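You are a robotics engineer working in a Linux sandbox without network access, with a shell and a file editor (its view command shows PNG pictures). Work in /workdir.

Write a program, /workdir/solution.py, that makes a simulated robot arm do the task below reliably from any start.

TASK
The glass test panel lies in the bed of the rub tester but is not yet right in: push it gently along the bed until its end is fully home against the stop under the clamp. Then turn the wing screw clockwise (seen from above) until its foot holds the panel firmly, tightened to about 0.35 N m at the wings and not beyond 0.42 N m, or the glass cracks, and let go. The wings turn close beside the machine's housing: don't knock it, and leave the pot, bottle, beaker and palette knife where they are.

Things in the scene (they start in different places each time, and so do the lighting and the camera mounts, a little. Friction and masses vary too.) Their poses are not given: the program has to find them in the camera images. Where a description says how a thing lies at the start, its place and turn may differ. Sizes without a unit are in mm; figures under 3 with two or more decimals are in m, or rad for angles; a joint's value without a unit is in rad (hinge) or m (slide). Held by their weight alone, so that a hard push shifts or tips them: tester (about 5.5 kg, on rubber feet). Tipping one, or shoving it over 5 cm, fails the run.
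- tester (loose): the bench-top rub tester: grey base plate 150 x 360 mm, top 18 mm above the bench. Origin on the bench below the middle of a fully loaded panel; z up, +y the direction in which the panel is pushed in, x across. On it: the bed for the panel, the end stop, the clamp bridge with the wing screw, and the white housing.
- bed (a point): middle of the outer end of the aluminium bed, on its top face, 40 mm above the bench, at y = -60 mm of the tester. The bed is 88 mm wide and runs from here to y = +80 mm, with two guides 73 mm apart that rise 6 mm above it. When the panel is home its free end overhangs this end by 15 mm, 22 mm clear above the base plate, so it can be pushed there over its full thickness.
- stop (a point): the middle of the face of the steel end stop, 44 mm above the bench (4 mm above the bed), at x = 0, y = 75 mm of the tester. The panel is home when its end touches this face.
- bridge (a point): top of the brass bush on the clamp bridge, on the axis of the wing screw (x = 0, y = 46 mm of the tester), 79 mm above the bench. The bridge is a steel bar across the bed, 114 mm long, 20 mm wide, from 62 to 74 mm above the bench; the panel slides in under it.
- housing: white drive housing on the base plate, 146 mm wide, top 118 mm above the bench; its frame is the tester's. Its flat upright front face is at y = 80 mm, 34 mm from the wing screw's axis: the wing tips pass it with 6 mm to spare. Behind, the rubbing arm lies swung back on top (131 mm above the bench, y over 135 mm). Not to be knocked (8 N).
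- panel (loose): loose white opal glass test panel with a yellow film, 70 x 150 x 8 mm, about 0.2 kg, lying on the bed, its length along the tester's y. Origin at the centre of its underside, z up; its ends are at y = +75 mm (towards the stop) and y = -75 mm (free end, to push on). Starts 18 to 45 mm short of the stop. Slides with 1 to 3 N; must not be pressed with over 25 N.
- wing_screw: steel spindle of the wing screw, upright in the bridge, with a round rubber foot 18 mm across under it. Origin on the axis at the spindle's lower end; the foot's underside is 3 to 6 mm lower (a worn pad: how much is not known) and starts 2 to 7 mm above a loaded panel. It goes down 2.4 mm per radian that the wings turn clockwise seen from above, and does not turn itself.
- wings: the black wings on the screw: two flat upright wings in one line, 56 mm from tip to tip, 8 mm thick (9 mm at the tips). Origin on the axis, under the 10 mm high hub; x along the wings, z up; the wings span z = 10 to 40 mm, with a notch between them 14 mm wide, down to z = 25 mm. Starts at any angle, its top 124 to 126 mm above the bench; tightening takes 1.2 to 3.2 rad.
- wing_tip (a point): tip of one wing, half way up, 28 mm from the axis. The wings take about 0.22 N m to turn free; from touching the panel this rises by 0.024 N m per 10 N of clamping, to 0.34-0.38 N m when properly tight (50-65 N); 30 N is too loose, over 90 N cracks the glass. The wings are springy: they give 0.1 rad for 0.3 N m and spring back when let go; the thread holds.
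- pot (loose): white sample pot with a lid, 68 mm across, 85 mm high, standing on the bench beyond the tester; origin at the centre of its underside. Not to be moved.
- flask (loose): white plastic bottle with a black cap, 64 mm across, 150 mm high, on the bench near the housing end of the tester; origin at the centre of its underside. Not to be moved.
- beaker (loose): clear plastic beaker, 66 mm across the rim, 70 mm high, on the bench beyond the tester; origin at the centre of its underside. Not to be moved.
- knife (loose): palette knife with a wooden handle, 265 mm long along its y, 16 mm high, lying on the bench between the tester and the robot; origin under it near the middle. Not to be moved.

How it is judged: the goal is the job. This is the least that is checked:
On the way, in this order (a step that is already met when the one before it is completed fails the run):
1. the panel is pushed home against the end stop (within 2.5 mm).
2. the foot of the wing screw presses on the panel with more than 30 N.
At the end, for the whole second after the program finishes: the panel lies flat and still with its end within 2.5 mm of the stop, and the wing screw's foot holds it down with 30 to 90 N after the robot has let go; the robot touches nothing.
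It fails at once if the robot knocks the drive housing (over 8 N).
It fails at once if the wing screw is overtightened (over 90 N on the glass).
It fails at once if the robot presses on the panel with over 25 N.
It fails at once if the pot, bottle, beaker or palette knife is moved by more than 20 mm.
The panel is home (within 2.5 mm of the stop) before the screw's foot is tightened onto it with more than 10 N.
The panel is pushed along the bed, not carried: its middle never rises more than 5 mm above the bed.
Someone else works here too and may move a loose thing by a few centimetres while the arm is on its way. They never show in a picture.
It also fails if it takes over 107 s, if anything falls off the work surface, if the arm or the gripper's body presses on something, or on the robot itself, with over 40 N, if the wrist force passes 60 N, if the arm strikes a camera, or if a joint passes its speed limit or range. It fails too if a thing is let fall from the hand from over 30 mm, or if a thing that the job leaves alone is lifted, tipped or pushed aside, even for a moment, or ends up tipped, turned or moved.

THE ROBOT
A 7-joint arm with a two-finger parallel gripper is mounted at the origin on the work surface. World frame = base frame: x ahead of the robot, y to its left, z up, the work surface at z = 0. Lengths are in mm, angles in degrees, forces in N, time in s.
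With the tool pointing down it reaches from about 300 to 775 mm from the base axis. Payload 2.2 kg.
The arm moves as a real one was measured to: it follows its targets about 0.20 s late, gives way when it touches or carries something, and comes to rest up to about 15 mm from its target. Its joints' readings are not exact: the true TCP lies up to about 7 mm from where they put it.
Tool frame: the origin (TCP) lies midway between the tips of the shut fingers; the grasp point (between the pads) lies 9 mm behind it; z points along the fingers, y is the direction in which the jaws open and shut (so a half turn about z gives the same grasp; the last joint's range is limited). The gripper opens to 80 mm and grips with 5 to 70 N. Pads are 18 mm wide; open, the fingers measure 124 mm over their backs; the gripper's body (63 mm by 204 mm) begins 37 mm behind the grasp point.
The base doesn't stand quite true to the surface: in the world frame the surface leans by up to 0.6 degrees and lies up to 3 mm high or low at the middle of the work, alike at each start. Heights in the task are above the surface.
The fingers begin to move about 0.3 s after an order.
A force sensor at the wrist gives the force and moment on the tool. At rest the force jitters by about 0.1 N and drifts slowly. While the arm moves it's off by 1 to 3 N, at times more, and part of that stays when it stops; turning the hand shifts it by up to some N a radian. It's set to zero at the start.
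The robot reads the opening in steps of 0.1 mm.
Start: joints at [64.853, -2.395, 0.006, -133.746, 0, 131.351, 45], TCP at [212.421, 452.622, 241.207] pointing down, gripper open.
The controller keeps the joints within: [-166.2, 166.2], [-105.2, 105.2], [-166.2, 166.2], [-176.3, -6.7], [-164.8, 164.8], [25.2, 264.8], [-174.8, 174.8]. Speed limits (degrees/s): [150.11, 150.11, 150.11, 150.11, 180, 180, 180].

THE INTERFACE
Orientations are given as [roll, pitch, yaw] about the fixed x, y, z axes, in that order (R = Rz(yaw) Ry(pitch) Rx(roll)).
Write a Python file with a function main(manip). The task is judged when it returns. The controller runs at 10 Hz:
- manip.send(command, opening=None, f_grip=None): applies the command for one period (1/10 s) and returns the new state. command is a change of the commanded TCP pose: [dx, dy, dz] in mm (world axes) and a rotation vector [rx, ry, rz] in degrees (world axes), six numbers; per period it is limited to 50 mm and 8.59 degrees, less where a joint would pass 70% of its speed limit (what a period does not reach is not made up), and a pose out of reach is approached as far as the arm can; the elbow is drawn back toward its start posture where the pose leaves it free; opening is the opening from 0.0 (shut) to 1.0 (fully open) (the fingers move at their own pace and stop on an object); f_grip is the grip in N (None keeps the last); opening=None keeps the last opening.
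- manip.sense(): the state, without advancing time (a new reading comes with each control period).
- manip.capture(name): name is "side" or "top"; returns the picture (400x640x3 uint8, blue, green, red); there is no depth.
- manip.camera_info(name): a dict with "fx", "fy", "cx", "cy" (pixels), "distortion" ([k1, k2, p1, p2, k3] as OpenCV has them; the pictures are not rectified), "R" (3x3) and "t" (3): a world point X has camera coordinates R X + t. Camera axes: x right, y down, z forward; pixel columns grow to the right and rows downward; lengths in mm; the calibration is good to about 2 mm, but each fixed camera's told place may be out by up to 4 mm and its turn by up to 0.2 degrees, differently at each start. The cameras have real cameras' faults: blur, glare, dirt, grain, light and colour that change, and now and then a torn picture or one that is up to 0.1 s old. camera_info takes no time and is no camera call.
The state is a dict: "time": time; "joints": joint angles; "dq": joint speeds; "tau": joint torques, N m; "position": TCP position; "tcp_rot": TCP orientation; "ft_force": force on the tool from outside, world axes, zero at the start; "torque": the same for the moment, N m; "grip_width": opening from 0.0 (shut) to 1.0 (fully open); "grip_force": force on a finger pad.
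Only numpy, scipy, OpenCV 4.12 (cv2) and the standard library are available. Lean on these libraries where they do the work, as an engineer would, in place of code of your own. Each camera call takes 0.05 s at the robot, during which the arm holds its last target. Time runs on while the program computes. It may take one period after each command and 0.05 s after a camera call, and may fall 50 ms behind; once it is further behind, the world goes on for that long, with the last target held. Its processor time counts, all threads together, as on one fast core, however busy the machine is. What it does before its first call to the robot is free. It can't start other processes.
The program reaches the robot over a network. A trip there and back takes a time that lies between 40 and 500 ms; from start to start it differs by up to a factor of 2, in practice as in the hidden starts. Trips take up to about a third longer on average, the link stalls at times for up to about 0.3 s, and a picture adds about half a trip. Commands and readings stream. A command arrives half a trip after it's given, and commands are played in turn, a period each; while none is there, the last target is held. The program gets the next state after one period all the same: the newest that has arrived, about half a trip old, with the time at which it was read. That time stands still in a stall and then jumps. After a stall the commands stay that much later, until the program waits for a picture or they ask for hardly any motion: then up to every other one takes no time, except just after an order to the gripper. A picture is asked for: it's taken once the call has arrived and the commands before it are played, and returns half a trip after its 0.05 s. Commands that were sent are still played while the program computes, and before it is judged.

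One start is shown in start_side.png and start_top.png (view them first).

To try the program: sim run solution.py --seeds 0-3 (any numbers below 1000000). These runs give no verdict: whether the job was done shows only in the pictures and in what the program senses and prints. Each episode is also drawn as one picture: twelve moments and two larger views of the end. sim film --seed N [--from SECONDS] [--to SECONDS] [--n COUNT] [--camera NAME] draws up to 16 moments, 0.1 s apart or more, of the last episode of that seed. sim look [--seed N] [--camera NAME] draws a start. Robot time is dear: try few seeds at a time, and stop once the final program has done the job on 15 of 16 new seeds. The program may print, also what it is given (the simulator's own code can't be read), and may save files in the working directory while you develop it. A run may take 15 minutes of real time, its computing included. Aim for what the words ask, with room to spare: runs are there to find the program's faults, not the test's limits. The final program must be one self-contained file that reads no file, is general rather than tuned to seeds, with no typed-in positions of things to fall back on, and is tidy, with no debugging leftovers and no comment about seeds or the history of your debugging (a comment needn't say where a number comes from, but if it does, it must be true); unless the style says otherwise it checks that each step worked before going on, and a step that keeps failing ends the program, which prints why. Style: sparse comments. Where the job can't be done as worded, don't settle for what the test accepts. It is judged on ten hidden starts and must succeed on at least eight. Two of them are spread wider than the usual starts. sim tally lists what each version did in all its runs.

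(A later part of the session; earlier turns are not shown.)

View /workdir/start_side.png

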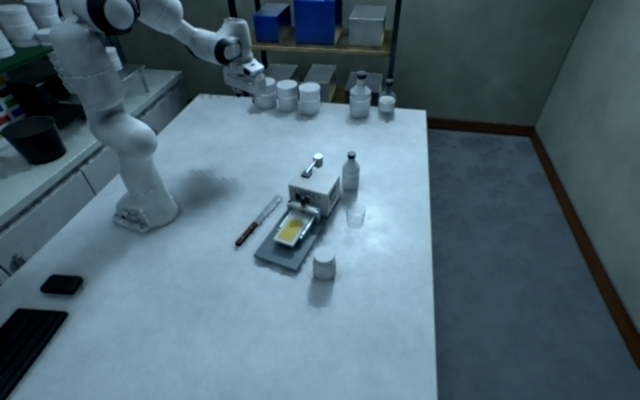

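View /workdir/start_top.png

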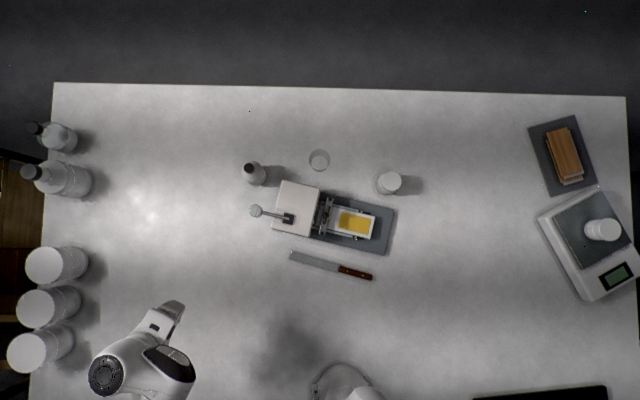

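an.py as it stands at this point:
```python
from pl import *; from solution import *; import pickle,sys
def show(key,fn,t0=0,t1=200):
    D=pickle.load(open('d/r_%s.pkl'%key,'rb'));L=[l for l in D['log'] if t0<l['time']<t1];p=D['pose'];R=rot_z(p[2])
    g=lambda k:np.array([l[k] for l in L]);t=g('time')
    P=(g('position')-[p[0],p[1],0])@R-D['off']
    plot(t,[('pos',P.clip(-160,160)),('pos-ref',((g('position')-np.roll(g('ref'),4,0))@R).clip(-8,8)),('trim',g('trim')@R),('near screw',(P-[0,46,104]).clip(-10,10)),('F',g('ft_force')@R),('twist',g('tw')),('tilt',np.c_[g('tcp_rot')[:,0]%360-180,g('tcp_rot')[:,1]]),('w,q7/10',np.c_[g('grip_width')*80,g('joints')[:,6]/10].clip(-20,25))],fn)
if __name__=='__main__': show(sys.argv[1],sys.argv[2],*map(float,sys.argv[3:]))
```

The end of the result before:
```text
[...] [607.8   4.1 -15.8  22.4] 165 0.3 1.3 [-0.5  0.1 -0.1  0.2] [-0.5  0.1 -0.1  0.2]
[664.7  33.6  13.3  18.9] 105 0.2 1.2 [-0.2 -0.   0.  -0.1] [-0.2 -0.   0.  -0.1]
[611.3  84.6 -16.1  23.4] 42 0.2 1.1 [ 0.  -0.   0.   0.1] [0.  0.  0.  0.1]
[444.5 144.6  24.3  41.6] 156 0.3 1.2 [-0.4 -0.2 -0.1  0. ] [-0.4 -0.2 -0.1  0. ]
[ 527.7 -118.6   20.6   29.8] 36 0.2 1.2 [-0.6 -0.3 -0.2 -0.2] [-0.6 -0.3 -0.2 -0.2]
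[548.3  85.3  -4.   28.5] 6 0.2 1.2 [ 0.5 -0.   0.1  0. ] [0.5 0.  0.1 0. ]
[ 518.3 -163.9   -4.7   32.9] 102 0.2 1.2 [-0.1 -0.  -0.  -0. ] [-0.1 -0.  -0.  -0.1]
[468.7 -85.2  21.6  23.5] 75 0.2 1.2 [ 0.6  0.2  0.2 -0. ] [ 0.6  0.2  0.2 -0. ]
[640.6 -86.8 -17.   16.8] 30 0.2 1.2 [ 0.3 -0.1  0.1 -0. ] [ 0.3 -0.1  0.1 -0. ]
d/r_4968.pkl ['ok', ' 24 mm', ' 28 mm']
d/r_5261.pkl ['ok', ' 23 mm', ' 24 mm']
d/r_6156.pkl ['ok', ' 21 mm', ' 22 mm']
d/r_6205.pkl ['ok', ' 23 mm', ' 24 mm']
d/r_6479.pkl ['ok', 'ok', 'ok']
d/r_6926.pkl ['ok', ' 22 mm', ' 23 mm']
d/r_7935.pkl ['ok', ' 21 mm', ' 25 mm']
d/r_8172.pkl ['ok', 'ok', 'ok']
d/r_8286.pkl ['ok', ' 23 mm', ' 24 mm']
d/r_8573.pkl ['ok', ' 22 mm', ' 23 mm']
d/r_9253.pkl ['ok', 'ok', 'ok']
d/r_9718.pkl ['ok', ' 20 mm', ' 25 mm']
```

```bash
cd /workdir; sim run solution.py --seeds 300-307 | grep -v printed:
```

```bash
cd /workdir; sed -n '1,55p;215,600p' solution.py; awk 'length>110' solution.py
```

```text
seed 300: ran (62.66 s, 0.23 s of it while the program computed)
  peaks (forces smoothed over 0.04 s; joint_speed as a share of its limit): {'wrist_N': 7.02, 'joint_speed': 0.26}
    the panel is home; gap seen from above -0.1 mm
    tightened to 0.344 N m in 1.92 rad
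seed 301: ran (65.12 s, 0.28 s of it while the program computed)
  peaks (forces smoothed over 0.04 s; joint_speed as a share of its limit): {'wrist_N': 7.51, 'joint_speed': 0.36}
    the panel is home; gap seen from above 1.4 mm
    tightened to 0.344 N m in 1.78 rad
seed 302: ran (67.44 s, 0.28 s of it while the program computed)
  peaks (forces smoothed over 0.04 s; joint_speed as a share of its limit): {'wrist_N': 7.63, 'joint_speed': 0.31}
    the panel is home; gap seen from above -0.6 mm
    tightened to 0.354 N m in 2.46 rad
seed 303: ran (70.07 s, 0.32 s of it while the program computed)
  peaks (forces smoothed over 0.04 s; joint_speed as a share of its limit): {'wrist_N': 7.52, 'joint_speed': 0.27}
    the panel is home; gap seen from above -1.8 mm
    tightened to 0.328 N m in 2.34 rad
seed 304: ran (69.34 s, 0.26 s of it while the program computed)
  peaks (forces smoothed over 0.04 s; joint_speed as a share of its limit): {'wrist_N': 9.06, 'joint_speed': 0.3}
    the panel is home; gap seen from above -0.6 mm
    tightened to 0.353 N m in 2.24 rad
seed 305: ran (68.58 s, 0.24 s of it while the program computed)
  peaks (forces smoothed over 0.04 s; joint_speed as a share of its limit): {'wrist_N': 6.99, 'joint_speed': 0.31}
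    the panel is home; gap seen from above 0.5 mm
    tightened to 0.358 N m in 2.76 rad
seed 306: ran (64.95 s, 0.24 s of it while the program computed)
  peaks (forces smoothed over 0.04 s; joint_speed as a share of its limit): {'wrist_N': 7.82, 'joint_speed': 0.33}
    the panel is home; gap seen from above -1.5 mm
    tightened to 0.360 N m in 1.95 rad
seed 307: ran (66.05 s, 0.23 s of it while the program computed)
  peaks (forces smoothed over 0.04 s; joint_speed as a share of its limit): {'wrist_N': 7.14, 'joint_speed': 0.36}
    the panel is home; gap seen from above 0.2 mm
    tightened to 0.345 N m in 2.24 rad
seed 300 drawn, picture: /workdir/pics/film_86_300.png
seed 301 drawn, picture: /workdir/pics/film_86_301.png
seed 302 drawn, picture: /workdir/pics/film_86_302.png
seed 303 drawn, picture: /workdir/pics/film_86_303.png
seed 304 drawn, picture: /workdir/pics/film_86_304.png
seed 305 drawn, picture: /workdir/pics/film_86_305.png
seed 306 drawn, picture: /workdir/pics/film_86_306.png
seed 307 drawn, picture: /workdir/pics/film_86_307.png
8 run
```

```text
"""Push the glass panel home in the rub tester and clamp it with the wing screw.

The cameras find the tester and the angle of the wings. Three touches (base plate, seated
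panel, side of the bed) then place the screw in the arm's own coordinates, and the screw is
turned until the torque has risen by the right amount over its free-running value.
Units: mm, N, N m, s, rad. Points are in the tester's frame unless passed through to_world.
"""
from collections import deque

import cv2
import numpy as np
from scipy import ndimage, optimize
from scipy.spatial.transform import Rotation

cv2.setNumThreads(1)

PLATE_TOP = 18.0
PLATE_END_Y = -160.0
BED_HALF_WIDTH = 44.0
PANEL_END_Y = -75.0
PANEL_TOP = 48.0
FILM_Y = -17.5
SCREW_Y = 46.0
WING_TOP = 125.0
SCREW_LEAD = 2.4
WING_STIFFNESS = 3.0  # N m per rad

FINGER_HALF_WIDTH = 9.0
FINGER_BACK = 15.2
FULL_OPENING = 80.0
WING_OPENING = 22.0
PUSH_Z = 42.0
GRASP_Z = 104.0
CLEAR_Z = 140.0
WRIST_PLAY = 0.022
WRIST_RANGE = np.radians([-164, 170])

FREE_TORQUE = 0.22
TORQUE_RISE = 0.133
TORQUE_LIMIT = 0.385
TORQUE_RANGE = (0.315, 0.42)
STEEPEST_RISE = 1.1  # N m per rad
MAX_TURN = 3.8
TIME_LIMIT = 107.0
ATTEMPTS = 3

UP = np.array([0.0, 0.0, 1.0])


class Failure(Exception):
    """A step did not work; it may be tried again."""


class Abort(Exception):
    """Going on could do damage."""
        return float(np.linalg.norm(2 * np.array(where) - margin)) if clear else 0.0


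def jacobian(joints, tool):
    """Jacobian of the point `tool` mm beyond the wrist, from the arm's modified DH table."""
    links = [(0, 333, 0), (0, 0, -90), (0, 316, 90), (82.5, 0, 90), (-82.5, 384, -90), (0, 0, 90), (88, 0, 90)]
    turns = Rotation.from_euler("XZ", [(link[2], q) for link, q in zip(links, joints)], degrees=True)
    frame, point, axes, origins = np.eye(3), np.zeros(3), [], []
    for (a, d, _), turn in zip(links, turns.as_matrix()):
        point = point + a * frame[:, 0] + d * (frame @ turn)[:, 2]
        frame = frame @ turn
        axes.append(frame[:, 2])
        origins.append(point)
    return np.vstack([np.cross(axes, point + tool * axes[-1] - origins).T, np.transpose(axes)])


class Arm:
    """Keeps the hand pointing down and on a reference path in spite of the joints' friction."""

    PITCH_JOINTS = [1, 3, 5]
    JOINT_STIFFNESS = np.diag([85.0, 30.0, 31.0])
    HAND_STIFFNESS = np.diag([400e-6] * 3 + [15.0] * 3)
    FRICTION = 0.85 * np.array([2.5, 1.0, 0.7])
    SWING_PLAY = 1.8
    SAG = 2.8
    LAG = 4

    def __init__(self, manip):
        self.manip = manip
        self.states = deque([manip.sense()], maxlen=20)
        self.ref, self.yaw = self.position, np.radians(self.state["tcp_rot"][2])
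        self.refs = deque([self.ref] * (self.LAG + 1), maxlen=self.LAG + 1)
        self.trim, self.slip = self.SAG * UP, np.zeros(4)
        self.sent, self.sent_rotation = self.ref, Rotation.from_rotvec(self.yaw * UP)

    @property
    def state(self):
        return self.states[-1]

    @property
    def position(self):
        return np.array(self.state["position"], float)

    @property
    def hand_yaw(self):
        return self.yaw + (np.radians(self.state["tcp_rot"][2]) - self.yaw + np.pi) % (2 * np.pi) - np.pi

    @property
    def width(self):
        return self.state["grip_width"] * FULL_OPENING

    def mean(self, key, count=3):
        return np.mean([s[key] for s in list(self.states)[-count:]], axis=0)

    def twist(self, count=1):
        """Clockwise torque of the hand about its own axis."""
        axis = Rotation.from_euler("xyz", self.state["tcp_rot"], degrees=True).apply(UP)
        return -float(self.mean("torque", count) @ axis)

    def friction_lead(self, motion):
        """Offset of the command that just overcomes friction in the joints that have to move."""
        joints = self.state["joints"]
        tcp = jacobian(joints, 219.6)[:, self.PITCH_JOINTS]
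        flange = jacobian(joints, 119.6)[:, self.PITCH_JOINTS]
        swing = np.cross(UP, self.ref) / np.hypot(*self.ref[:2])
        in_plane = np.r_[motion - swing * (motion @ swing), 0, 0, 0]
        weight = np.array([1, 1, 1, 300, 300, 300])
        rates = np.linalg.lstsq(tcp * weight[:, None], in_plane, rcond=None)[0]
        self.slip = np.clip(self.slip + np.r_[rates / 0.002, motion @ swing / 0.8], -1, 1)
        stiffness = self.JOINT_STIFFNESS + flange.T @ self.HAND_STIFFNESS @ flange
        lead = tcp @ np.linalg.solve(stiffness, self.FRICTION * self.slip[:3])
        return lead[:3] + swing * self.SWING_PLAY * self.slip[3], lead[3:]

    def step(self, shift=(0, 0, 0), turn=0.0, servo=None, **gripper):
        """One control period. `servo` projects the position error that is to be trimmed away."""
        self.ref, self.yaw = self.ref + shift, self.yaw + turn
        self.refs.append(self.ref)
        fresh = len(self.states) > 1 and self.state["time"] > self.states[-2]["time"]
        nudge = np.zeros(3)
        if servo is not None and fresh:
            error = servo @ (self.refs[0] - self.position)
            nudge = 0.1 * (error - np.clip(error, -0.25, 0.25))
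            self.trim = np.clip(self.trim + nudge, -15, 15)
        lead, lean = self.friction_lead(shift + 0.35 * nudge)
        target = self.ref + self.trim + lead
        rotation = Rotation.from_rotvec(lean) * Rotation.from_rotvec(self.yaw * UP)
        command = np.r_[target - self.sent, (rotation * self.sent_rotation.inv()).as_rotvec(degrees=True)]
        self.sent, self.sent_rotation = target, rotation
        self.states.append(self.manip.send(command, **gripper))

    def wait(self, periods, **options):
        for _ in range(periods):
            self.step(**options)

    def move(self, target, yaw=None, speed=100.0, guard=None, **gripper):
        shift, turn = target - self.ref, 0.0 if yaw is None else yaw - self.yaw
        count = int(15 * max(np.linalg.norm(shift) / speed, abs(turn) / 1.4)) + 3
        rest = self.mean("ft_force")
        for share in np.diff(1 - np.cos(np.linspace(0, np.pi, count + 1))) / 2:
            self.step(shift * share, turn * share, **gripper)
            if guard and np.linalg.norm(self.mean("ft_force", 2) - rest) > guard:
                self.move(self.position - 8 * shift / np.linalg.norm(shift))
                raise Failure("the hand met something on its way")

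    def settle(self, tolerance=1.2, periods=25):
        self.wait(self.LAG + 2)
        for _ in range(periods):
            if all(np.linalg.norm(s["position"] - self.ref) < tolerance for s in list(self.states)[-3:]):
                return
            self.step(servo=np.eye(3))
        if np.linalg.norm(self.position - self.ref) > tolerance + 4:
            raise Failure("the hand did not reach its target")

    def probe(self, direction, distance, speed, force, limit):
        """Creep along a line until blocked; returns where, or None after the full distance."""
        rest, start = self.mean("ft_force", 4), self.ref
        across = np.eye(3) - np.outer(direction, direction)
        for period in range(int(10 * distance / speed) + self.LAG + 2):
            left = distance - (self.ref - start) @ direction
            pressed = (rest - self.mean("ft_force", 2)) @ direction
            before = self.states[-4]
            span = self.state["time"] - before["time"]
            slowed = (self.position - before["position"]) @ direction < 0.3 * speed * span
            if pressed > limit or (pressed > force and slowed and period > self.LAG + 4):
                self.wait(3)
                return self.mean("position", 2)
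            self.step(direction * min(speed / 10, left), servo=across if pressed < force / 2 else None)
        return None

    def grip(self, width, force):
        self.step(opening=width / FULL_OPENING, f_grip=force)
        self.wait(8)
        for _ in range(20):
            before = self.states[-4]
            still = abs(self.state["grip_width"] - before["grip_width"]) * FULL_OPENING < 0.15
            if still and self.state["time"] > before["time"] + 0.2:
                return
            self.step()


class Job:
    def __init__(self, manip):
        self.manip, self.arm = manip, Arm(manip)
        self.start = self.arm.ref, self.arm.yaw
        self.top = self.pose = self.side_shift = self.wing_angle = self.free_torque = None
        self.offset = np.zeros(3)
        self.turned = 0.0

    def at(self, x, y, z):
        """A point of the tester in the arm's coordinates."""
        return to_world(self.pose, self.offset + [x, y, z])

    def touch(self, axis, sign, expected, distance, force, what):
        """Probe along an axis of the tester and correct that axis by where the contact is."""
        direction = rot_z(self.pose[2])[:, axis]
        contact = self.arm.probe(sign * direction, distance, 9.0, force, force + 5)
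        if contact is not None:
            error = (contact - to_world(self.pose, [0, 0, 0])) @ direction - expected
            if abs(error - self.offset[axis]) < 16:
                self.offset[axis] = error
                return
        self.arm.move(self.arm.position - 8 * sign * direction)
        raise Failure(f"{what} was not felt where it was seen")

    def retry(self, step, needs, recover=None):
        for attempt in range(ATTEMPTS):
            self.require_time(needs)
            try:
                if attempt and recover:
                    recover()
                return step()
            except Failure as problem:
                print(f"{step.__name__}, attempt {attempt + 1}: {problem}")
                self.rise(CLEAR_Z)
        raise Abort(f"{step.__name__} keeps failing")

    def require_time(self, seconds):
        if self.arm.state["time"] + seconds > TIME_LIMIT:
            raise Abort("there is not enough time left")

    def rise(self, height):
        arm = self.arm
        if arm.ref[2] < height + self.offset[2]:
            arm.move(np.array([*arm.ref[:2], height + self.offset[2]]), speed=120)

    def survey(self):
        self.top = View(self.manip, "top", 3)
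        try:
            self.pose = self.top.find_tester(self.top.find_film())
        except Failure:
            # Glare can wash the film out; start from where it should be instead.
            if self.pose is None:
                self.pose = self.top.find_tester(View(self.manip, "side", 1).find_film(), 12)
            else:
                film = to_world(self.pose, [0, FILM_Y - self.pose[3], 0])
                self.pose = self.top.find_tester(np.array([*film[:2], self.pose[2]]), 8)

    def find_wings(self):
        self.survey()
        side = View(self.manip, "side", 3)
        aligned = side.align(self.pose)
        self.side_shift = (aligned - self.pose)[:2]
        angles = np.radians(np.arange(0, 180, 3))
        scores = self.top.wing_scores(self.pose, angles) + side.wing_scores(aligned, angles)
        if np.ptp(scores) < 0.5:
            raise Failure("the wings cannot be made out")
        self.wing_angle = angles[np.argmax(scores)]

    def stand_back(self):
        """Take the hand past the tester's free end, where the arm does not hide it from above."""
        arm = self.arm
        point = self.at(-40, -150, CLEAR_Z) - [0, 110, 0]
        point[:2] *= min(1.0, 680 / np.hypot(*point[:2]))
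        point[2] = max(point[2], arm.ref[2] - 25)
        arm.move(point, self.pose[2] + np.pi / 2, speed=320, opening=0.0, f_grip=20)
        arm.wait(3)

    def check_home(self):
        if self.pose[3] > 4:
            raise Failure(f"the panel is {self.pose[3]:.0f} mm from the stop")

    def seat_panel(self):
        """The jaws stay across the bed, which keeps the gripper's body away from the wings."""
        arm = self.arm
        self.stand_back()
        self.survey()
        self.offset = rot_z(-self.pose[2]) @ [*(0.4 * self.side_shift), 0]
        behind = PANEL_END_Y - self.pose[3] - 27
        spot = max(behind, PLATE_END_Y + 16)
        arm.move(self.at(-56, spot, 85), self.pose[2] + np.pi / 2, speed=180)
        arm.wait(3)
        shift = View(self.manip, "top", 1).shift_since(self.top, self.pose, (-80, 80, 60, 200), 118.0)
        if shift > 5:
            raise Failure(f"the tester has been moved by {shift:.0f} mm")
        arm.move(self.at(-56, spot, PLATE_TOP + 15), speed=60, guard=6)
        arm.wait(6)
        self.touch(2, -1, PLATE_TOP, 32, 2.5, "the base plate")

        arm.move(self.at(-56, behind, PUSH_Z))
        arm.move(self.at(0, behind, PUSH_Z), guard=6)
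        arm.settle(1.5, 15)
        home = PANEL_END_Y - FINGER_HALF_WIDTH
        self.touch(1, 1, home, home - behind + 28, 5.5, "the end stop")

        arm.move(self.at(0, home - 14, PUSH_Z))
        arm.move(self.at(-80, home - 14, PUSH_Z), guard=6)
        arm.move(self.at(-80, -35, 38), guard=6)
        arm.settle(1.5, 15)
        self.touch(0, 1, -BED_HALF_WIDTH - FINGER_BACK, 42, 2.5, "the side of the bed")
        arm.move(self.at(-75, -35, 40))
        self.rise(100)

        touched = self.pose = self.pose * [1, 1, 1, 0]
        self.stand_back()
        self.survey()
        if np.linalg.norm(self.pose[:2] - touched[:2]) > 6:
            raise Failure("the tester was moved during the push")
        self.check_home()
        self.pose[:3] = *touched[:2], (touched[2] + self.pose[2]) / 2
        print(f"the panel is home; gap seen from above {self.pose[3]:.1f} mm")

    def check_film_from_side(self):
        """Above the screw the arm hides the tester from the top camera; glare may hide the film."""
        side = View(self.manip, "side", 1)
        try:
            film = side.find_film()
        except Failure:
            return
        guess = np.array([*(film[:2] - FILM_Y * rot_z(self.pose[2])[:2, 1]), self.pose[2], 0.0])
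        shift = np.linalg.norm(side.align(guess)[:2] - self.side_shift - self.pose[:2])
        if shift > 12:
            raise Failure(f"the panel has been moved by {shift:.0f} mm")

    def grasp_wings(self):
        """Returns the torque reading of the empty hand."""
        arm = self.arm
        above = self.at(0, SCREW_Y, CLEAR_Z)
        highest = np.arctan2(above[1], above[0]) + np.pi / 4 - WRIST_RANGE[0]
        yaw = highest - (highest - self.pose[2] - self.wing_angle) % np.pi
        arm.move(above + 20 * UP, yaw, speed=200, opening=WING_OPENING / FULL_OPENING)
        arm.move(above - 2 * UP, speed=50)
        self.check_film_from_side()
        arm.settle(2.0, 15)
        depth = arm.ref[2] - self.at(0, SCREW_Y, GRASP_Z - SCREW_LEAD * self.turned)[2]
        if arm.probe(-UP, depth, 8.0, 2.0, 3.5) is not None:
            raise Failure("the fingers were stopped above the wings")
        zero = arm.twist(6)
        arm.grip(0.0, 60)
        width = arm.width
        if not 6 < width < 11.5:
            self.release()
            raise Failure(f"the jaws closed to {width:.1f} mm, not on the wings")
        return zero

    def turn(self, angle):
        self.arm.step(-UP * SCREW_LEAD * angle, -angle)
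        self.turned += angle
        self.wing_angle -= angle

    def turn_until_tight(self, zero):
        """Returns False if the wrist comes to the end of its range first."""
        arm = self.arm
        start, history, known = arm.hand_yaw, [], self.free_torque
        level = zero + (known or FREE_TORQUE)
        while True:
            angle, lead, torque = start - arm.hand_yaw, arm.hand_yaw - arm.yaw, arm.twist(2)
            history.append((angle, torque))
            # The sensor's zero creeps as the hand turns, so the free-running level is a trailing one.
            earlier = [t for a, t in history if max(0.22, angle - 0.6) < a < max(0.45, angle - 0.2)]
            if len(earlier) > 4 and torque < level + 0.04:
                level = np.median(earlier)
                self.free_torque = self.free_torque or level - zero
            missing = min(level + TORQUE_RISE, zero + TORQUE_LIMIT) - torque
            tight = missing < 0.006
            if tight or np.radians(arm.state["joints"][6]) + lead > WRIST_RANGE[1]:
                arm.wait(8)
                return tight
            if self.turned > MAX_TURN:
                raise Abort("the screw does not tighten")
            self.require_time(5)
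            # The command never leads by more than the missing torque allows, however late the readings.
            allowed = WRIST_PLAY + min(missing / STEEPEST_RISE, 0.06 if known and angle < 0.2 else 0.11)
            creep = 0.002 if lead < allowed + 0.03 else 0.0
            self.turn(np.clip(allowed - lead, creep, 0.026))

    def release(self):
        """Let go and lift clear; returns the torque reading of the empty hand."""
        arm = self.arm
        arm.step((arm.position - arm.ref) * [1, 1, 0])
        arm.grip(WING_OPENING - 2, 20)
        if arm.width < WING_OPENING - 5:
            print("the jaws are slow to open")
            arm.grip(WING_OPENING, 20)
        zero = arm.twist(3)
        arm.probe(UP, self.at(0, SCREW_Y, WING_TOP)[2] - arm.ref[2], 20.0, 15.0, 20.0)
        self.rise(CLEAR_Z + 20)
        return zero

    def look_again(self):
        self.arm.move(self.at(0, -100, 200), speed=320)
        self.arm.move(*self.start, speed=350)
        self.arm.wait(3)
        self.find_wings()
        self.check_home()

    def tighten(self):
        for _ in range(ATTEMPTS):
            zero = self.grasp_wings()
            try:
                done = self.turn_until_tight(zero)
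                torque = self.arm.twist(3)
            finally:
                zero = self.release()
            torque -= zero
            self.wing_angle += torque / WING_STIFFNESS + WRIST_PLAY
            if torque > TORQUE_RANGE[1]:
                raise Abort(f"the screw is too tight at {torque:.3f} N m")
            if done and torque > TORQUE_RANGE[0]:
                print(f"tightened to {torque:.3f} N m in {self.turned:.2f} rad")
                return
            print(f"taking a new grip at {torque:.3f} N m")
            self.require_time(20)
        raise Abort("the screw stays loose")

    def run(self):
        self.retry(self.find_wings, 60)
        self.retry(self.seat_panel, 55)
        self.retry(self.tighten, 25, self.look_again)
        self.arm.wait(5)


def main(manip):
    try:
        Job(manip).run()
    except Abort as problem:
        print(f"stopped: {problem}")
    links = [(0, 333, 0), (0, 0, -90), (0, 316, 90), (82.5, 0, 90), (-82.5, 384, -90), (0, 0, 90), (88, 0, 90)]
```

```bash
cd /workdir; cat solution.py wrap.py > dev.py; sim run dev.py --seeds 303 | tee o.txt; K=$(awk '/key/{print $2}' o.txt); python3 an.py $K a.png 42 72
cat > dr.py <<'E'
import pickle,glob,numpy as np
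for f in sorted(glob.glob('d/r_*')):
    D=pickle.load(open(f,'rb'));e=[e for e in D['ev'] if e[0]=='turn_until_tight'][0];G=[e for e in D['ev'] if e[0]=='grasp_wings'][0]
    g=lambda k,a,b:np.array([l[k] for l in D['log'] if a<l['time']<=b])
    tw=g('tw',e[1],e[2]);y=np.unwrap(np.radians(g('tcp_rot',e[1],e[2])[:,2]));a=y[0]-y
    z0=G[3];z1=g('tw',e[2]+1,e[2]+1.6);z2=g('tw',e[2]+1,e[2]+3).mean();fin=tw[-5:].mean()
    pre=np.median(tw[(a>a[-1]-.6)&(a<a[-1]-.38)])
    print(f,'free0 %.3f pre-z1 %.3f  drift %.3f final %.3f %.3f rise %.3f sd %.4f'%(np.median(tw[(a>.22)&(a<.45)])-z0,pre-z2,z2-z0,fin-z1.mean(),fin-z2,fin-pre,np.diff(tw[10:50]).std()/1.41))
E
python3 dr.py
```

View /workdir/a.png

```text
seed 303: ran (73.8 s, 0.64 s of it while the program computed)
  peaks (forces smoothed over 0.04 s; joint_speed as a share of its limit): {'wrist_N': 7.59, 'joint_speed': 0.52}
  printed:
    survey t 0.8 [550.7  -8.8 -11.8  40.8] [0. 0. 0.] 
    survey t 6.7 [550.7  -9.1 -11.8  40.5] [0. 0. 0.] 
    survey t 38.9 [550.7  -9.6 -11.9  -1.8] [ 5.3  1.1 -0.3] 
    the panel is home; gap seen from above -1.8 mm
    grasp_wings t 50.4 [550.7  -9.1 -11.8  -1.8] [ 5.3  1.1 -0.3] w 7.4
    tightened to 0.326 N m in 2.33 rad
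    side [0.3 1.5] T 68.7
    survey t 72.4 [550.7  -9.5 -11.9  -1.6] [ 5.3  1.1 -0.3] 
    key 6861
seed 303 drawn, picture: /workdir/pics/film_87_303.png
1 run
d/r_4968.pkl free0 0.218 pre-z1 0.229  drift -0.033 final 0.359 0.360 rise 0.131 sd 0.0037
d/r_5261.pkl free0 0.224 pre-z1 0.211  drift 0.018 final 0.213 0.211 rise -0.001 sd 0.0033
d/r_6156.pkl free0 0.220 pre-z1 0.217  drift -0.011 final 0.292 0.292 rise 0.075 sd 0.0035
d/r_6205.pkl free0 0.228 pre-z1 0.205  drift 0.055 final 0.335 0.332 rise 0.127 sd 0.0036
d/r_6479.pkl free0 0.216 pre-z1 0.209  drift -0.001 final 0.345 0.346 rise 0.136 sd 0.0036
d/r_6861.pkl free0 0.208 pre-z1 0.200  drift 0.020 final 0.326 0.325 rise 0.125 sd 0.0036
d/r_6926.pkl free0 0.219 pre-z1 0.219  drift -0.011 final 0.361 0.360 rise 0.141 sd 0.0036
d/r_7413.pkl free0 0.215 pre-z1 0.217  drift -0.022 final 0.363 0.359 rise 0.142 sd 0.0030
d/r_7935.pkl free0 0.218 pre-z1 0.220  drift 0.000 final 0.353 0.352 rise 0.132 sd 0.0034
d/r_8172.pkl free0 0.218 pre-z1 0.228  drift -0.039 final 0.361 0.362 rise 0.134 sd 0.0035
d/r_8286.pkl free0 0.222 pre-z1 0.221  drift -0.001 final 0.351 0.351 rise 0.130 sd 0.0035
d/r_8573.pkl free0 0.222 pre-z1 0.231  drift -0.004 final 0.363 0.361 rise 0.130 sd 0.0030
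d/r_9253.pkl free0 0.210 pre-z1 0.210  drift -0.002 final 0.351 0.349 rise 0.139 sd 0.0033
d/r_9498.pkl free0 0.225 pre-z1 0.214  drift 0.029 final 0.354 0.355 rise 0.141 sd 0.0030
d/r_9718.pkl free0 0.218 pre-z1 0.216  drift 0.005 final 0.349 0.350 rise 0.134 sd 0.0029
```

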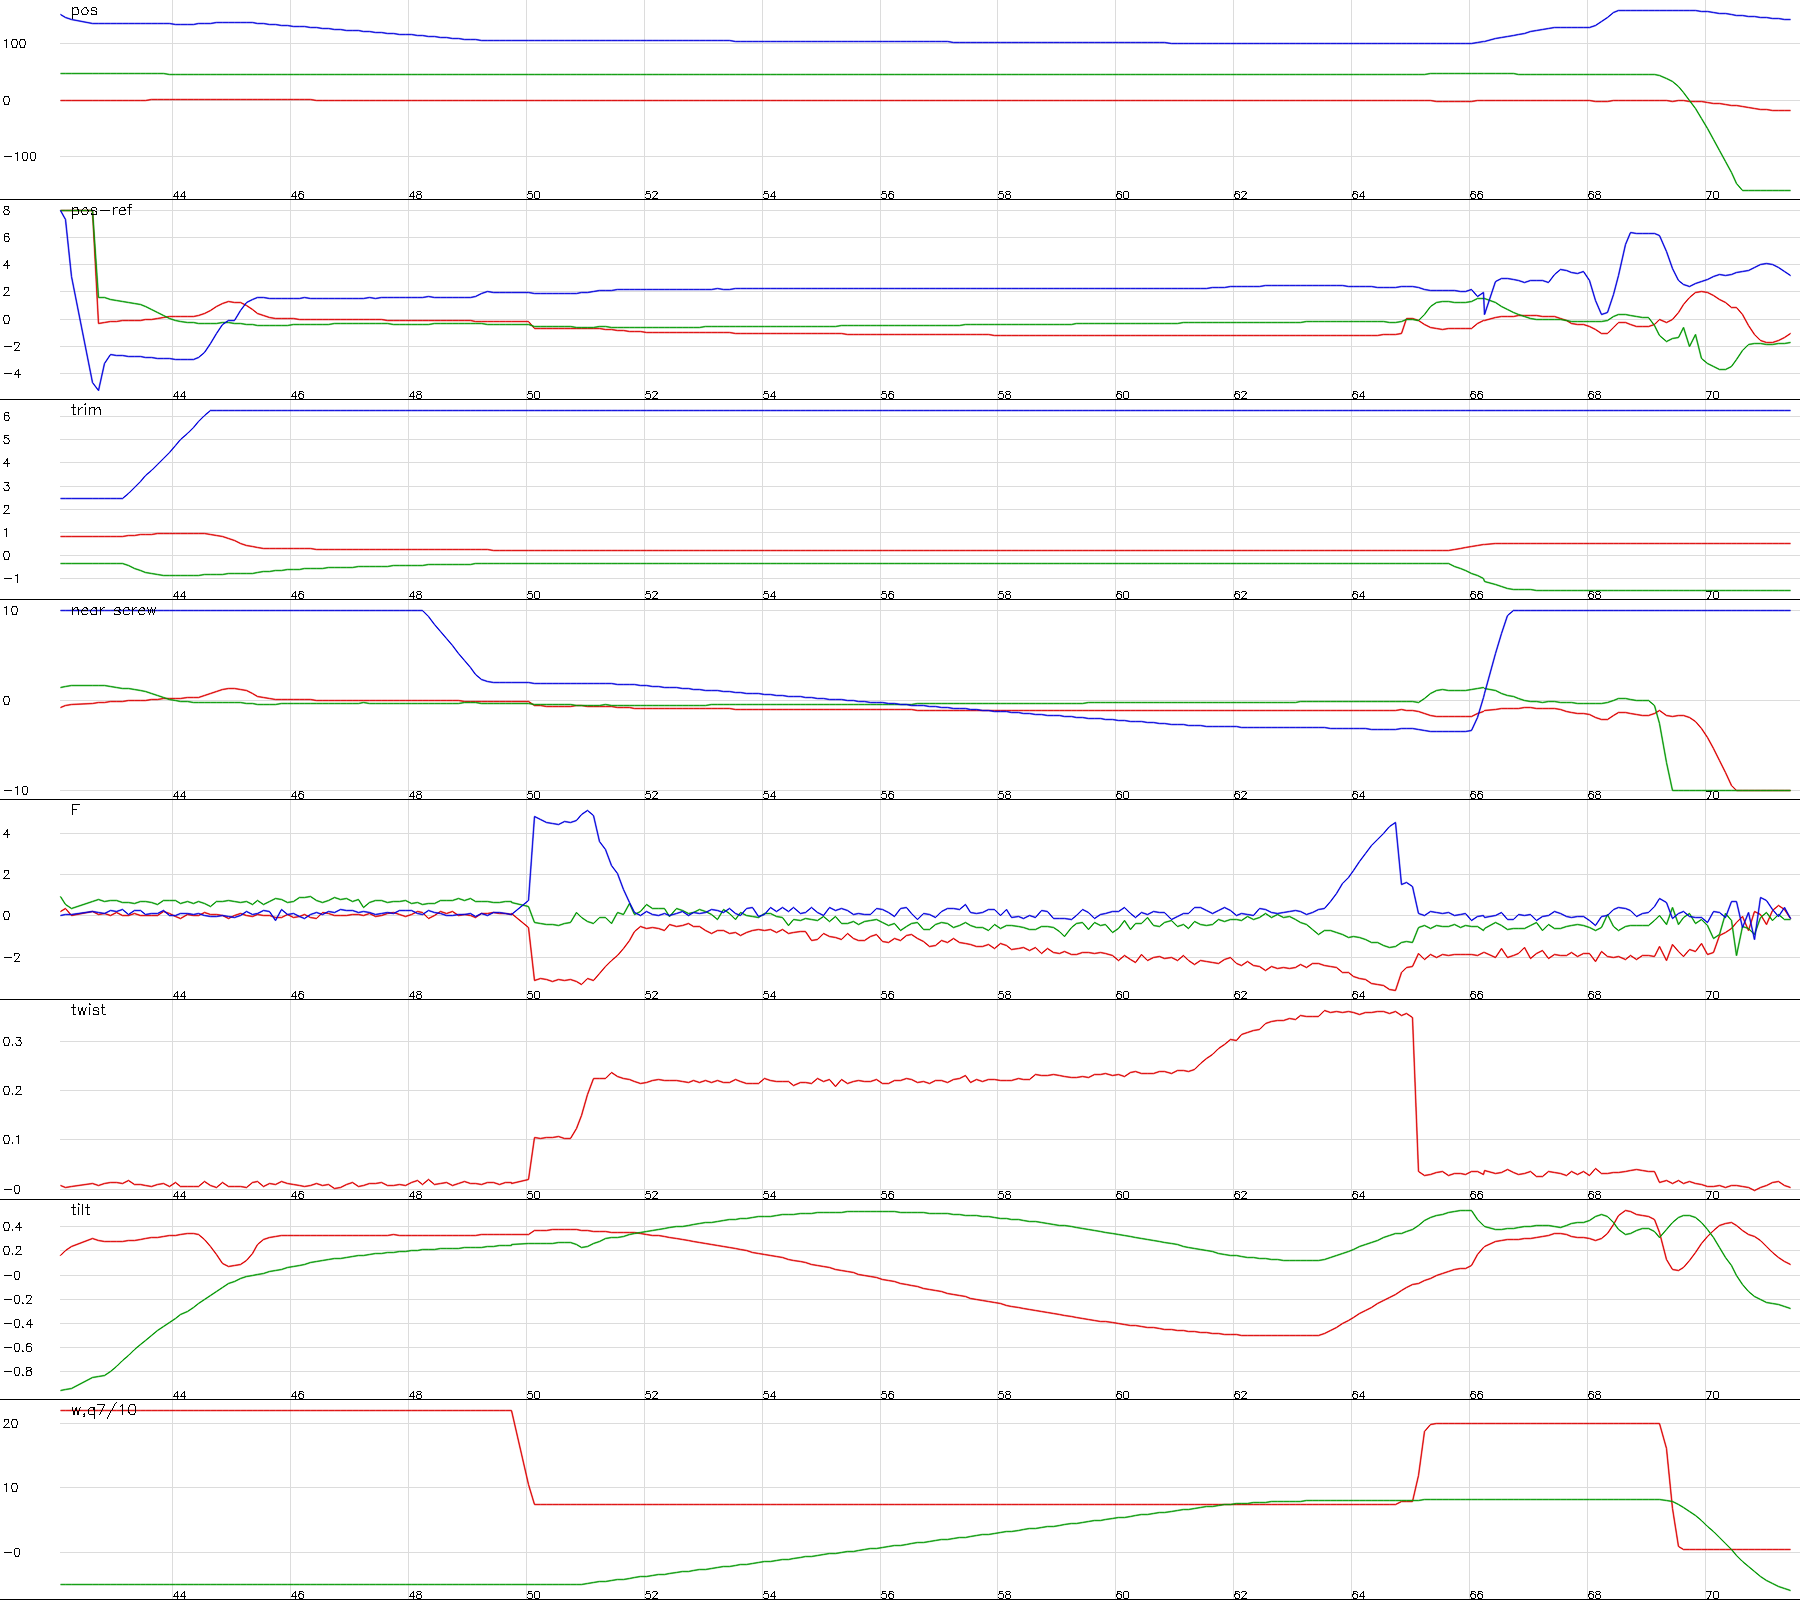

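```bash
cd /workdir; python3 - <<'E'
s=open('solution.py').read()
def rep(a,b):
    global s
    assert s.count(a)==1,a
    s=s.replace(a,b)
rep("missing = min(level + TORQUE_RISE, zero + TORQUE_LIMIT) - torque","missing = level + min(TORQUE_RISE, TORQUE_LIMIT - (self.free_torque or FREE_TORQUE)) - torque")
rep("TORQUE_RISE = 0.133","TORQUE_RISE = 0.138")
rep("TORQUE_LIMIT = 0.385","TORQUE_LIMIT = 0.38")
rep("(0.315, 0.42)","(0.325, 0.42)")
rep(" Points are in the tester's frame unless passed through to_world."," The tester's dimensions are given in its own frame.")
rep("(82.5, 0, 90), (-82.5","(82.5, 0, 90),\n             (-82.5")
rep("def wait(self, periods, **options)","def wait(self, periods)")
rep("self.step(**options)","self.step()")
rep("def settle(self, tolerance=1.2, periods=25)","def settle(self, tolerance, periods=15)")
s=s.replace("settle(1.5, 15)","settle(1.5)").replace("settle(2.0, 15)","settle(2.0)")
rep("def twist(self, count=1)","def twist(self, count)")
open('solution.py','w').write(s)
E
sim run solution.py --seeds 400-407 | grep -v 'printed:\|drawn'; sim run solution.py --seeds 408-415 | grep -v printed:; sim tally
```

```text
seed 400: ran (72.4 s, 0.27 s of it while the program computed)
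  peaks (forces smoothed over 0.04 s; joint_speed as a share of its limit): {'wrist_N': 7.3, 'joint_speed': 0.28}
    the panel is home; gap seen from above -1.2 mm
    tightened to 0.369 N m in 2.71 rad
seed 401: ran (64.23 s, 0.26 s of it while the program computed)
  peaks (forces smoothed over 0.04 s; joint_speed as a share of its limit): {'wrist_N': 6.87, 'joint_speed': 0.35}
    the panel is home; gap seen from above 0.4 mm
    tightened to 0.351 N m in 1.95 rad
seed 402: ran (69.95 s, 0.26 s of it while the program computed)
  peaks (forces smoothed over 0.04 s; joint_speed as a share of its limit): {'wrist_N': 7.71, 'joint_speed': 0.27}
    the panel is home; gap seen from above 0.3 mm
    tightened to 0.361 N m in 1.95 rad
seed 403: ran (72.07 s, 0.29 s of it while the program computed)
  peaks (forces smoothed over 0.04 s; joint_speed as a share of its limit): {'wrist_N': 7.69, 'joint_speed': 0.34}
    the panel is home; gap seen from above -1.8 mm
    tightened to 0.351 N m in 2.75 rad
seed 404: ran (91.75 s, 0.26 s of it while the program computed)
  peaks (forces smoothed over 0.04 s; joint_speed as a share of its limit): {'wrist_N': 6.82, 'joint_speed': 0.41}
    the panel is home; gap seen from above -0.9 mm
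    taking a new grip at 0.316 N m
    tightened to 0.368 N m in 3.01 rad
seed 405: ran (64.25 s, 0.29 s of it while the program computed)
  peaks (forces smoothed over 0.04 s; joint_speed as a share of its limit): {'wrist_N': 7.28, 'joint_speed': 0.35}
    the panel is home; gap seen from above -0.2 mm
    tightened to 0.362 N m in 1.87 rad
seed 406: ran (65.18 s, 0.37 s of it while the program computed)
  peaks (forces smoothed over 0.04 s; joint_speed as a share of its limit): {'wrist_N': 7.79, 'joint_speed': 0.31}
    the panel is home; gap seen from above 1.0 mm
    tightened to 0.361 N m in 2.22 rad
seed 407: ran (68.84 s, 0.29 s of it while the program computed)
  peaks (forces smoothed over 0.04 s; joint_speed as a share of its limit): {'wrist_N': 8.04, 'joint_speed': 0.29}
    the panel is home; gap seen from above 1.0 mm
    tightened to 0.372 N m in 2.48 rad
8 run
seed 408: ran (66.81 s, 0.29 s of it while the program computed)
  peaks (forces smoothed over 0.04 s; joint_speed as a share of its limit): {'wrist_N': 7.41, 'joint_speed': 0.28}
    the panel is home; gap seen from above 0.2 mm
    tightened to 0.361 N m in 1.75 rad
seed 409: ran (68.34 s, 0.35 s of it while the program computed)
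  peaks (forces smoothed over 0.04 s; joint_speed as a share of its limit): {'wrist_N': 7.02, 'joint_speed': 0.35}
    the panel is home; gap seen from above -1.4 mm
    tightened to 0.355 N m in 1.80 rad
seed 410: ran (66.07 s, 0.33 s of it while the program computed)
  peaks (forces smoothed over 0.04 s; joint_speed as a share of its limit): {'wrist_N': 7.73, 'joint_speed': 0.27}
    the panel is home; gap seen from above -0.6 mm
    tightened to 0.365 N m in 2.44 rad
seed 411: ran (63.51 s, 0.33 s of it while the program computed)
  peaks (forces smoothed over 0.04 s; joint_speed as a share of its limit): {'wrist_N': 7.08, 'joint_speed': 0.33}
    the panel is home; gap seen from above -1.4 mm
    tightened to 0.338 N m in 1.68 rad
seed 412: ran (64.21 s, 0.26 s of it while the program computed)
  peaks (forces smoothed over 0.04 s; joint_speed as a share of its limit): {'wrist_N': 7.52, 'joint_speed': 0.25}
    the panel is home; gap seen from above -0.5 mm
    tightened to 0.349 N m in 1.63 rad
seed 413: ran (67.04 s, 0.33 s of it while the program computed)
  peaks (forces smoothed over 0.04 s; joint_speed as a share of its limit): {'wrist_N': 7.4, 'joint_speed': 0.32}
    the panel is home; gap seen from above -1.4 mm
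    tightened to 0.376 N m in 2.07 rad
seed 414: ran (68.01 s, 0.28 s of it while the program computed)
  peaks (forces smoothed over 0.04 s; joint_speed as a share of its limit): {'wrist_N': 8.2, 'joint_speed': 0.3}
    the panel is home; gap seen from above 1.3 mm
    tightened to 0.367 N m in 2.26 rad
seed 415: ran (69.01 s, 0.25 s of it while the program computed)
  peaks (forces smoothed over 0.04 s; joint_speed as a share of its limit): {'wrist_N': 7.02, 'joint_speed': 0.3}
    the panel is home; gap seen from above 0.3 mm
    tightened to 0.369 N m in 2.62 rad
seed 408 drawn, picture: /workdir/pics/film_103_408.png
seed 409 drawn, picture: /workdir/pics/film_103_409.png
seed 410 drawn, picture: /workdir/pics/film_103_410.png
seed 411 drawn, picture: /workdir/pics/film_103_411.png
seed 412 drawn, picture: /workdir/pics/film_103_412.png
seed 413 drawn, picture: /workdir/pics/film_103_413.png
seed 414 drawn, picture: /workdir/pics/film_103_414.png
seed 415 drawn, picture: /workdir/pics/film_103_415.png
8 run
versions 1-1: 4 runs
version 2, cap.py: 44 runs, on seeds 4-15,100-131; peak wrist force 0 N, highest fall 0 mm, largest shift of a thing to be left alone 0 mm
version 3, e1.py: 2 runs, on seeds 0-1; peak wrist force 9 N, highest fall 0 mm, largest shift of a thing to be left alone 0 mm
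version 4, e2.py: 1 runs, on seeds 2; peak wrist force 1 N, highest fall 0 mm, largest shift of a thing to be left alone 0 mm
version 5, dev.py: 2 runs, on seeds 0-1; peak wrist force 7 N, highest fall 0 mm, largest shift of a thing to be left alone 0 mm
version 6, dev.py: 6 runs, on seeds 2-7; peak wrist force 9 N, highest fall 0 mm, largest shift of a thing to be left alone 0 mm
version 7, dev.py: 6 runs, on seeds 2,8-12; peak wrist force 10 N, highest fall 0 mm, largest shift of a thing to be left alone 0 mm
version 8, dev.py: 4 runs, on seeds 2,9-11; peak wrist force 9 N, highest fall 0 mm, largest shift of a thing to be left alone 0 mm
version 9, solution.py: 8 runs, on seeds 200-207; peak wrist force 10 N, highest fall 0 mm, largest shift of a thing to be left alone 0 mm
version 10, dev.py: 1 runs, on seeds 202; peak wrist force 7 N, highest fall 0 mm, largest shift of a thing to be left alone 0 mm
version 11, solution.py: 8 runs, on seeds 300-307; peak wrist force 9 N, highest fall 0 mm, largest shift of a thing to be left alone 0 mm
version 12, dev.py: 1 runs, on seeds 303; peak wrist force 8 N, highest fall 0 mm, largest shift of a thing to be left alone 0 mm
version 13, solution.py as it stands: 16 runs, on seeds 400-415; peak wrist force 8 N, highest fall 0 mm, largest shift of a thing to be left alone 0 mm
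```

```bash
cd /workdir; sim film --seed 404 --from 62 --to 92 --n 12; sim film --seed 412 --from 14 --to 32 --n 12; rm -rf __pycache__; ls pics | grep 404
```

View /workdir/pics/film_103_411.png

```text
picture: /workdir/pics/part_0_404.png
picture: /workdir/pics/part_1_412.png
film_95_404.png
part_0_404.png
```

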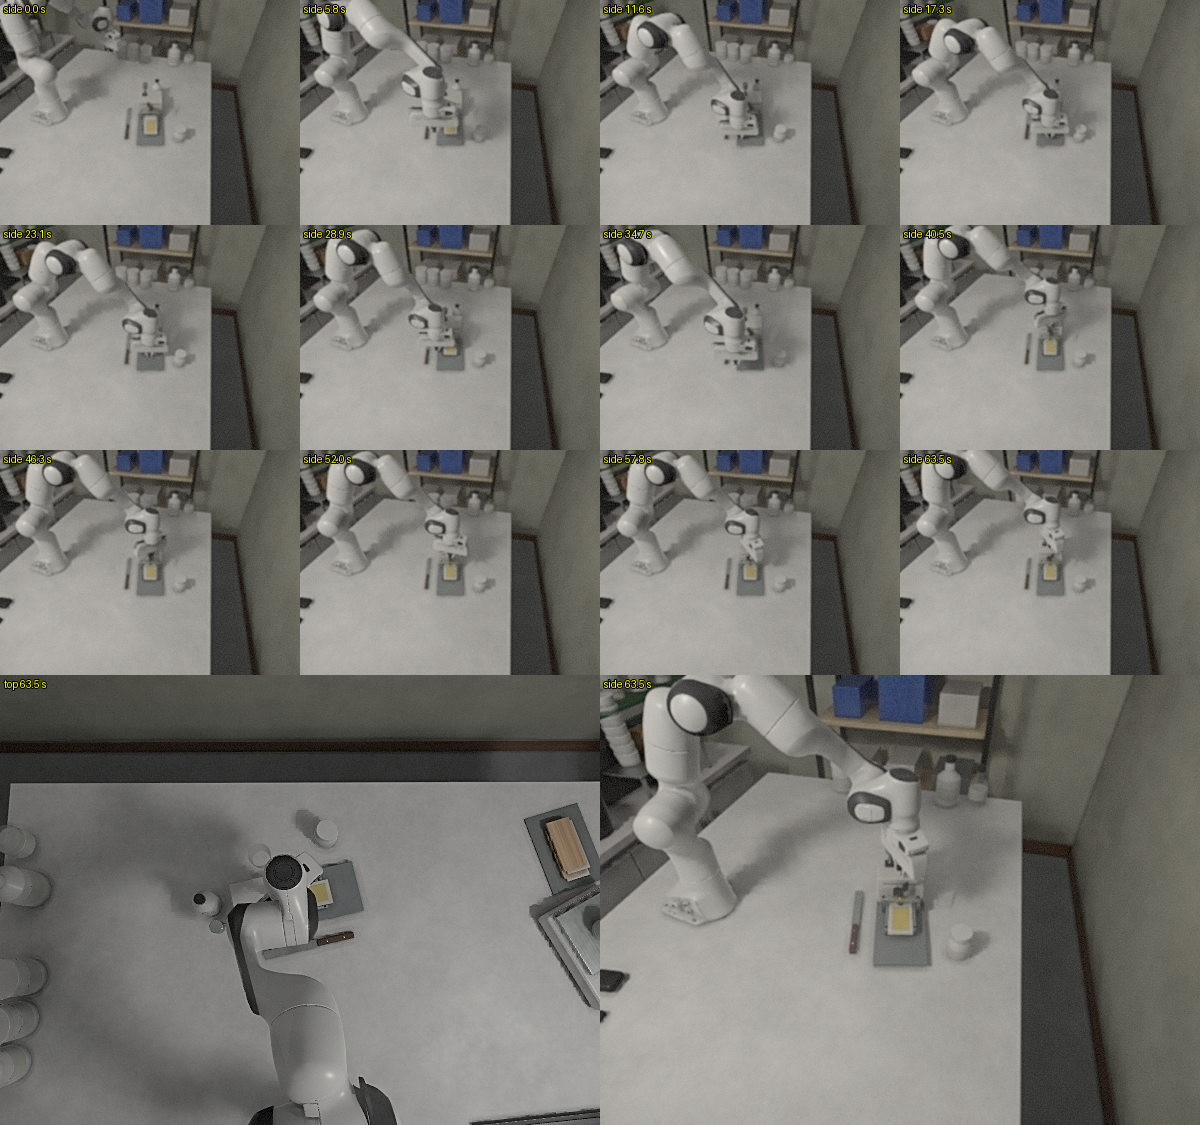

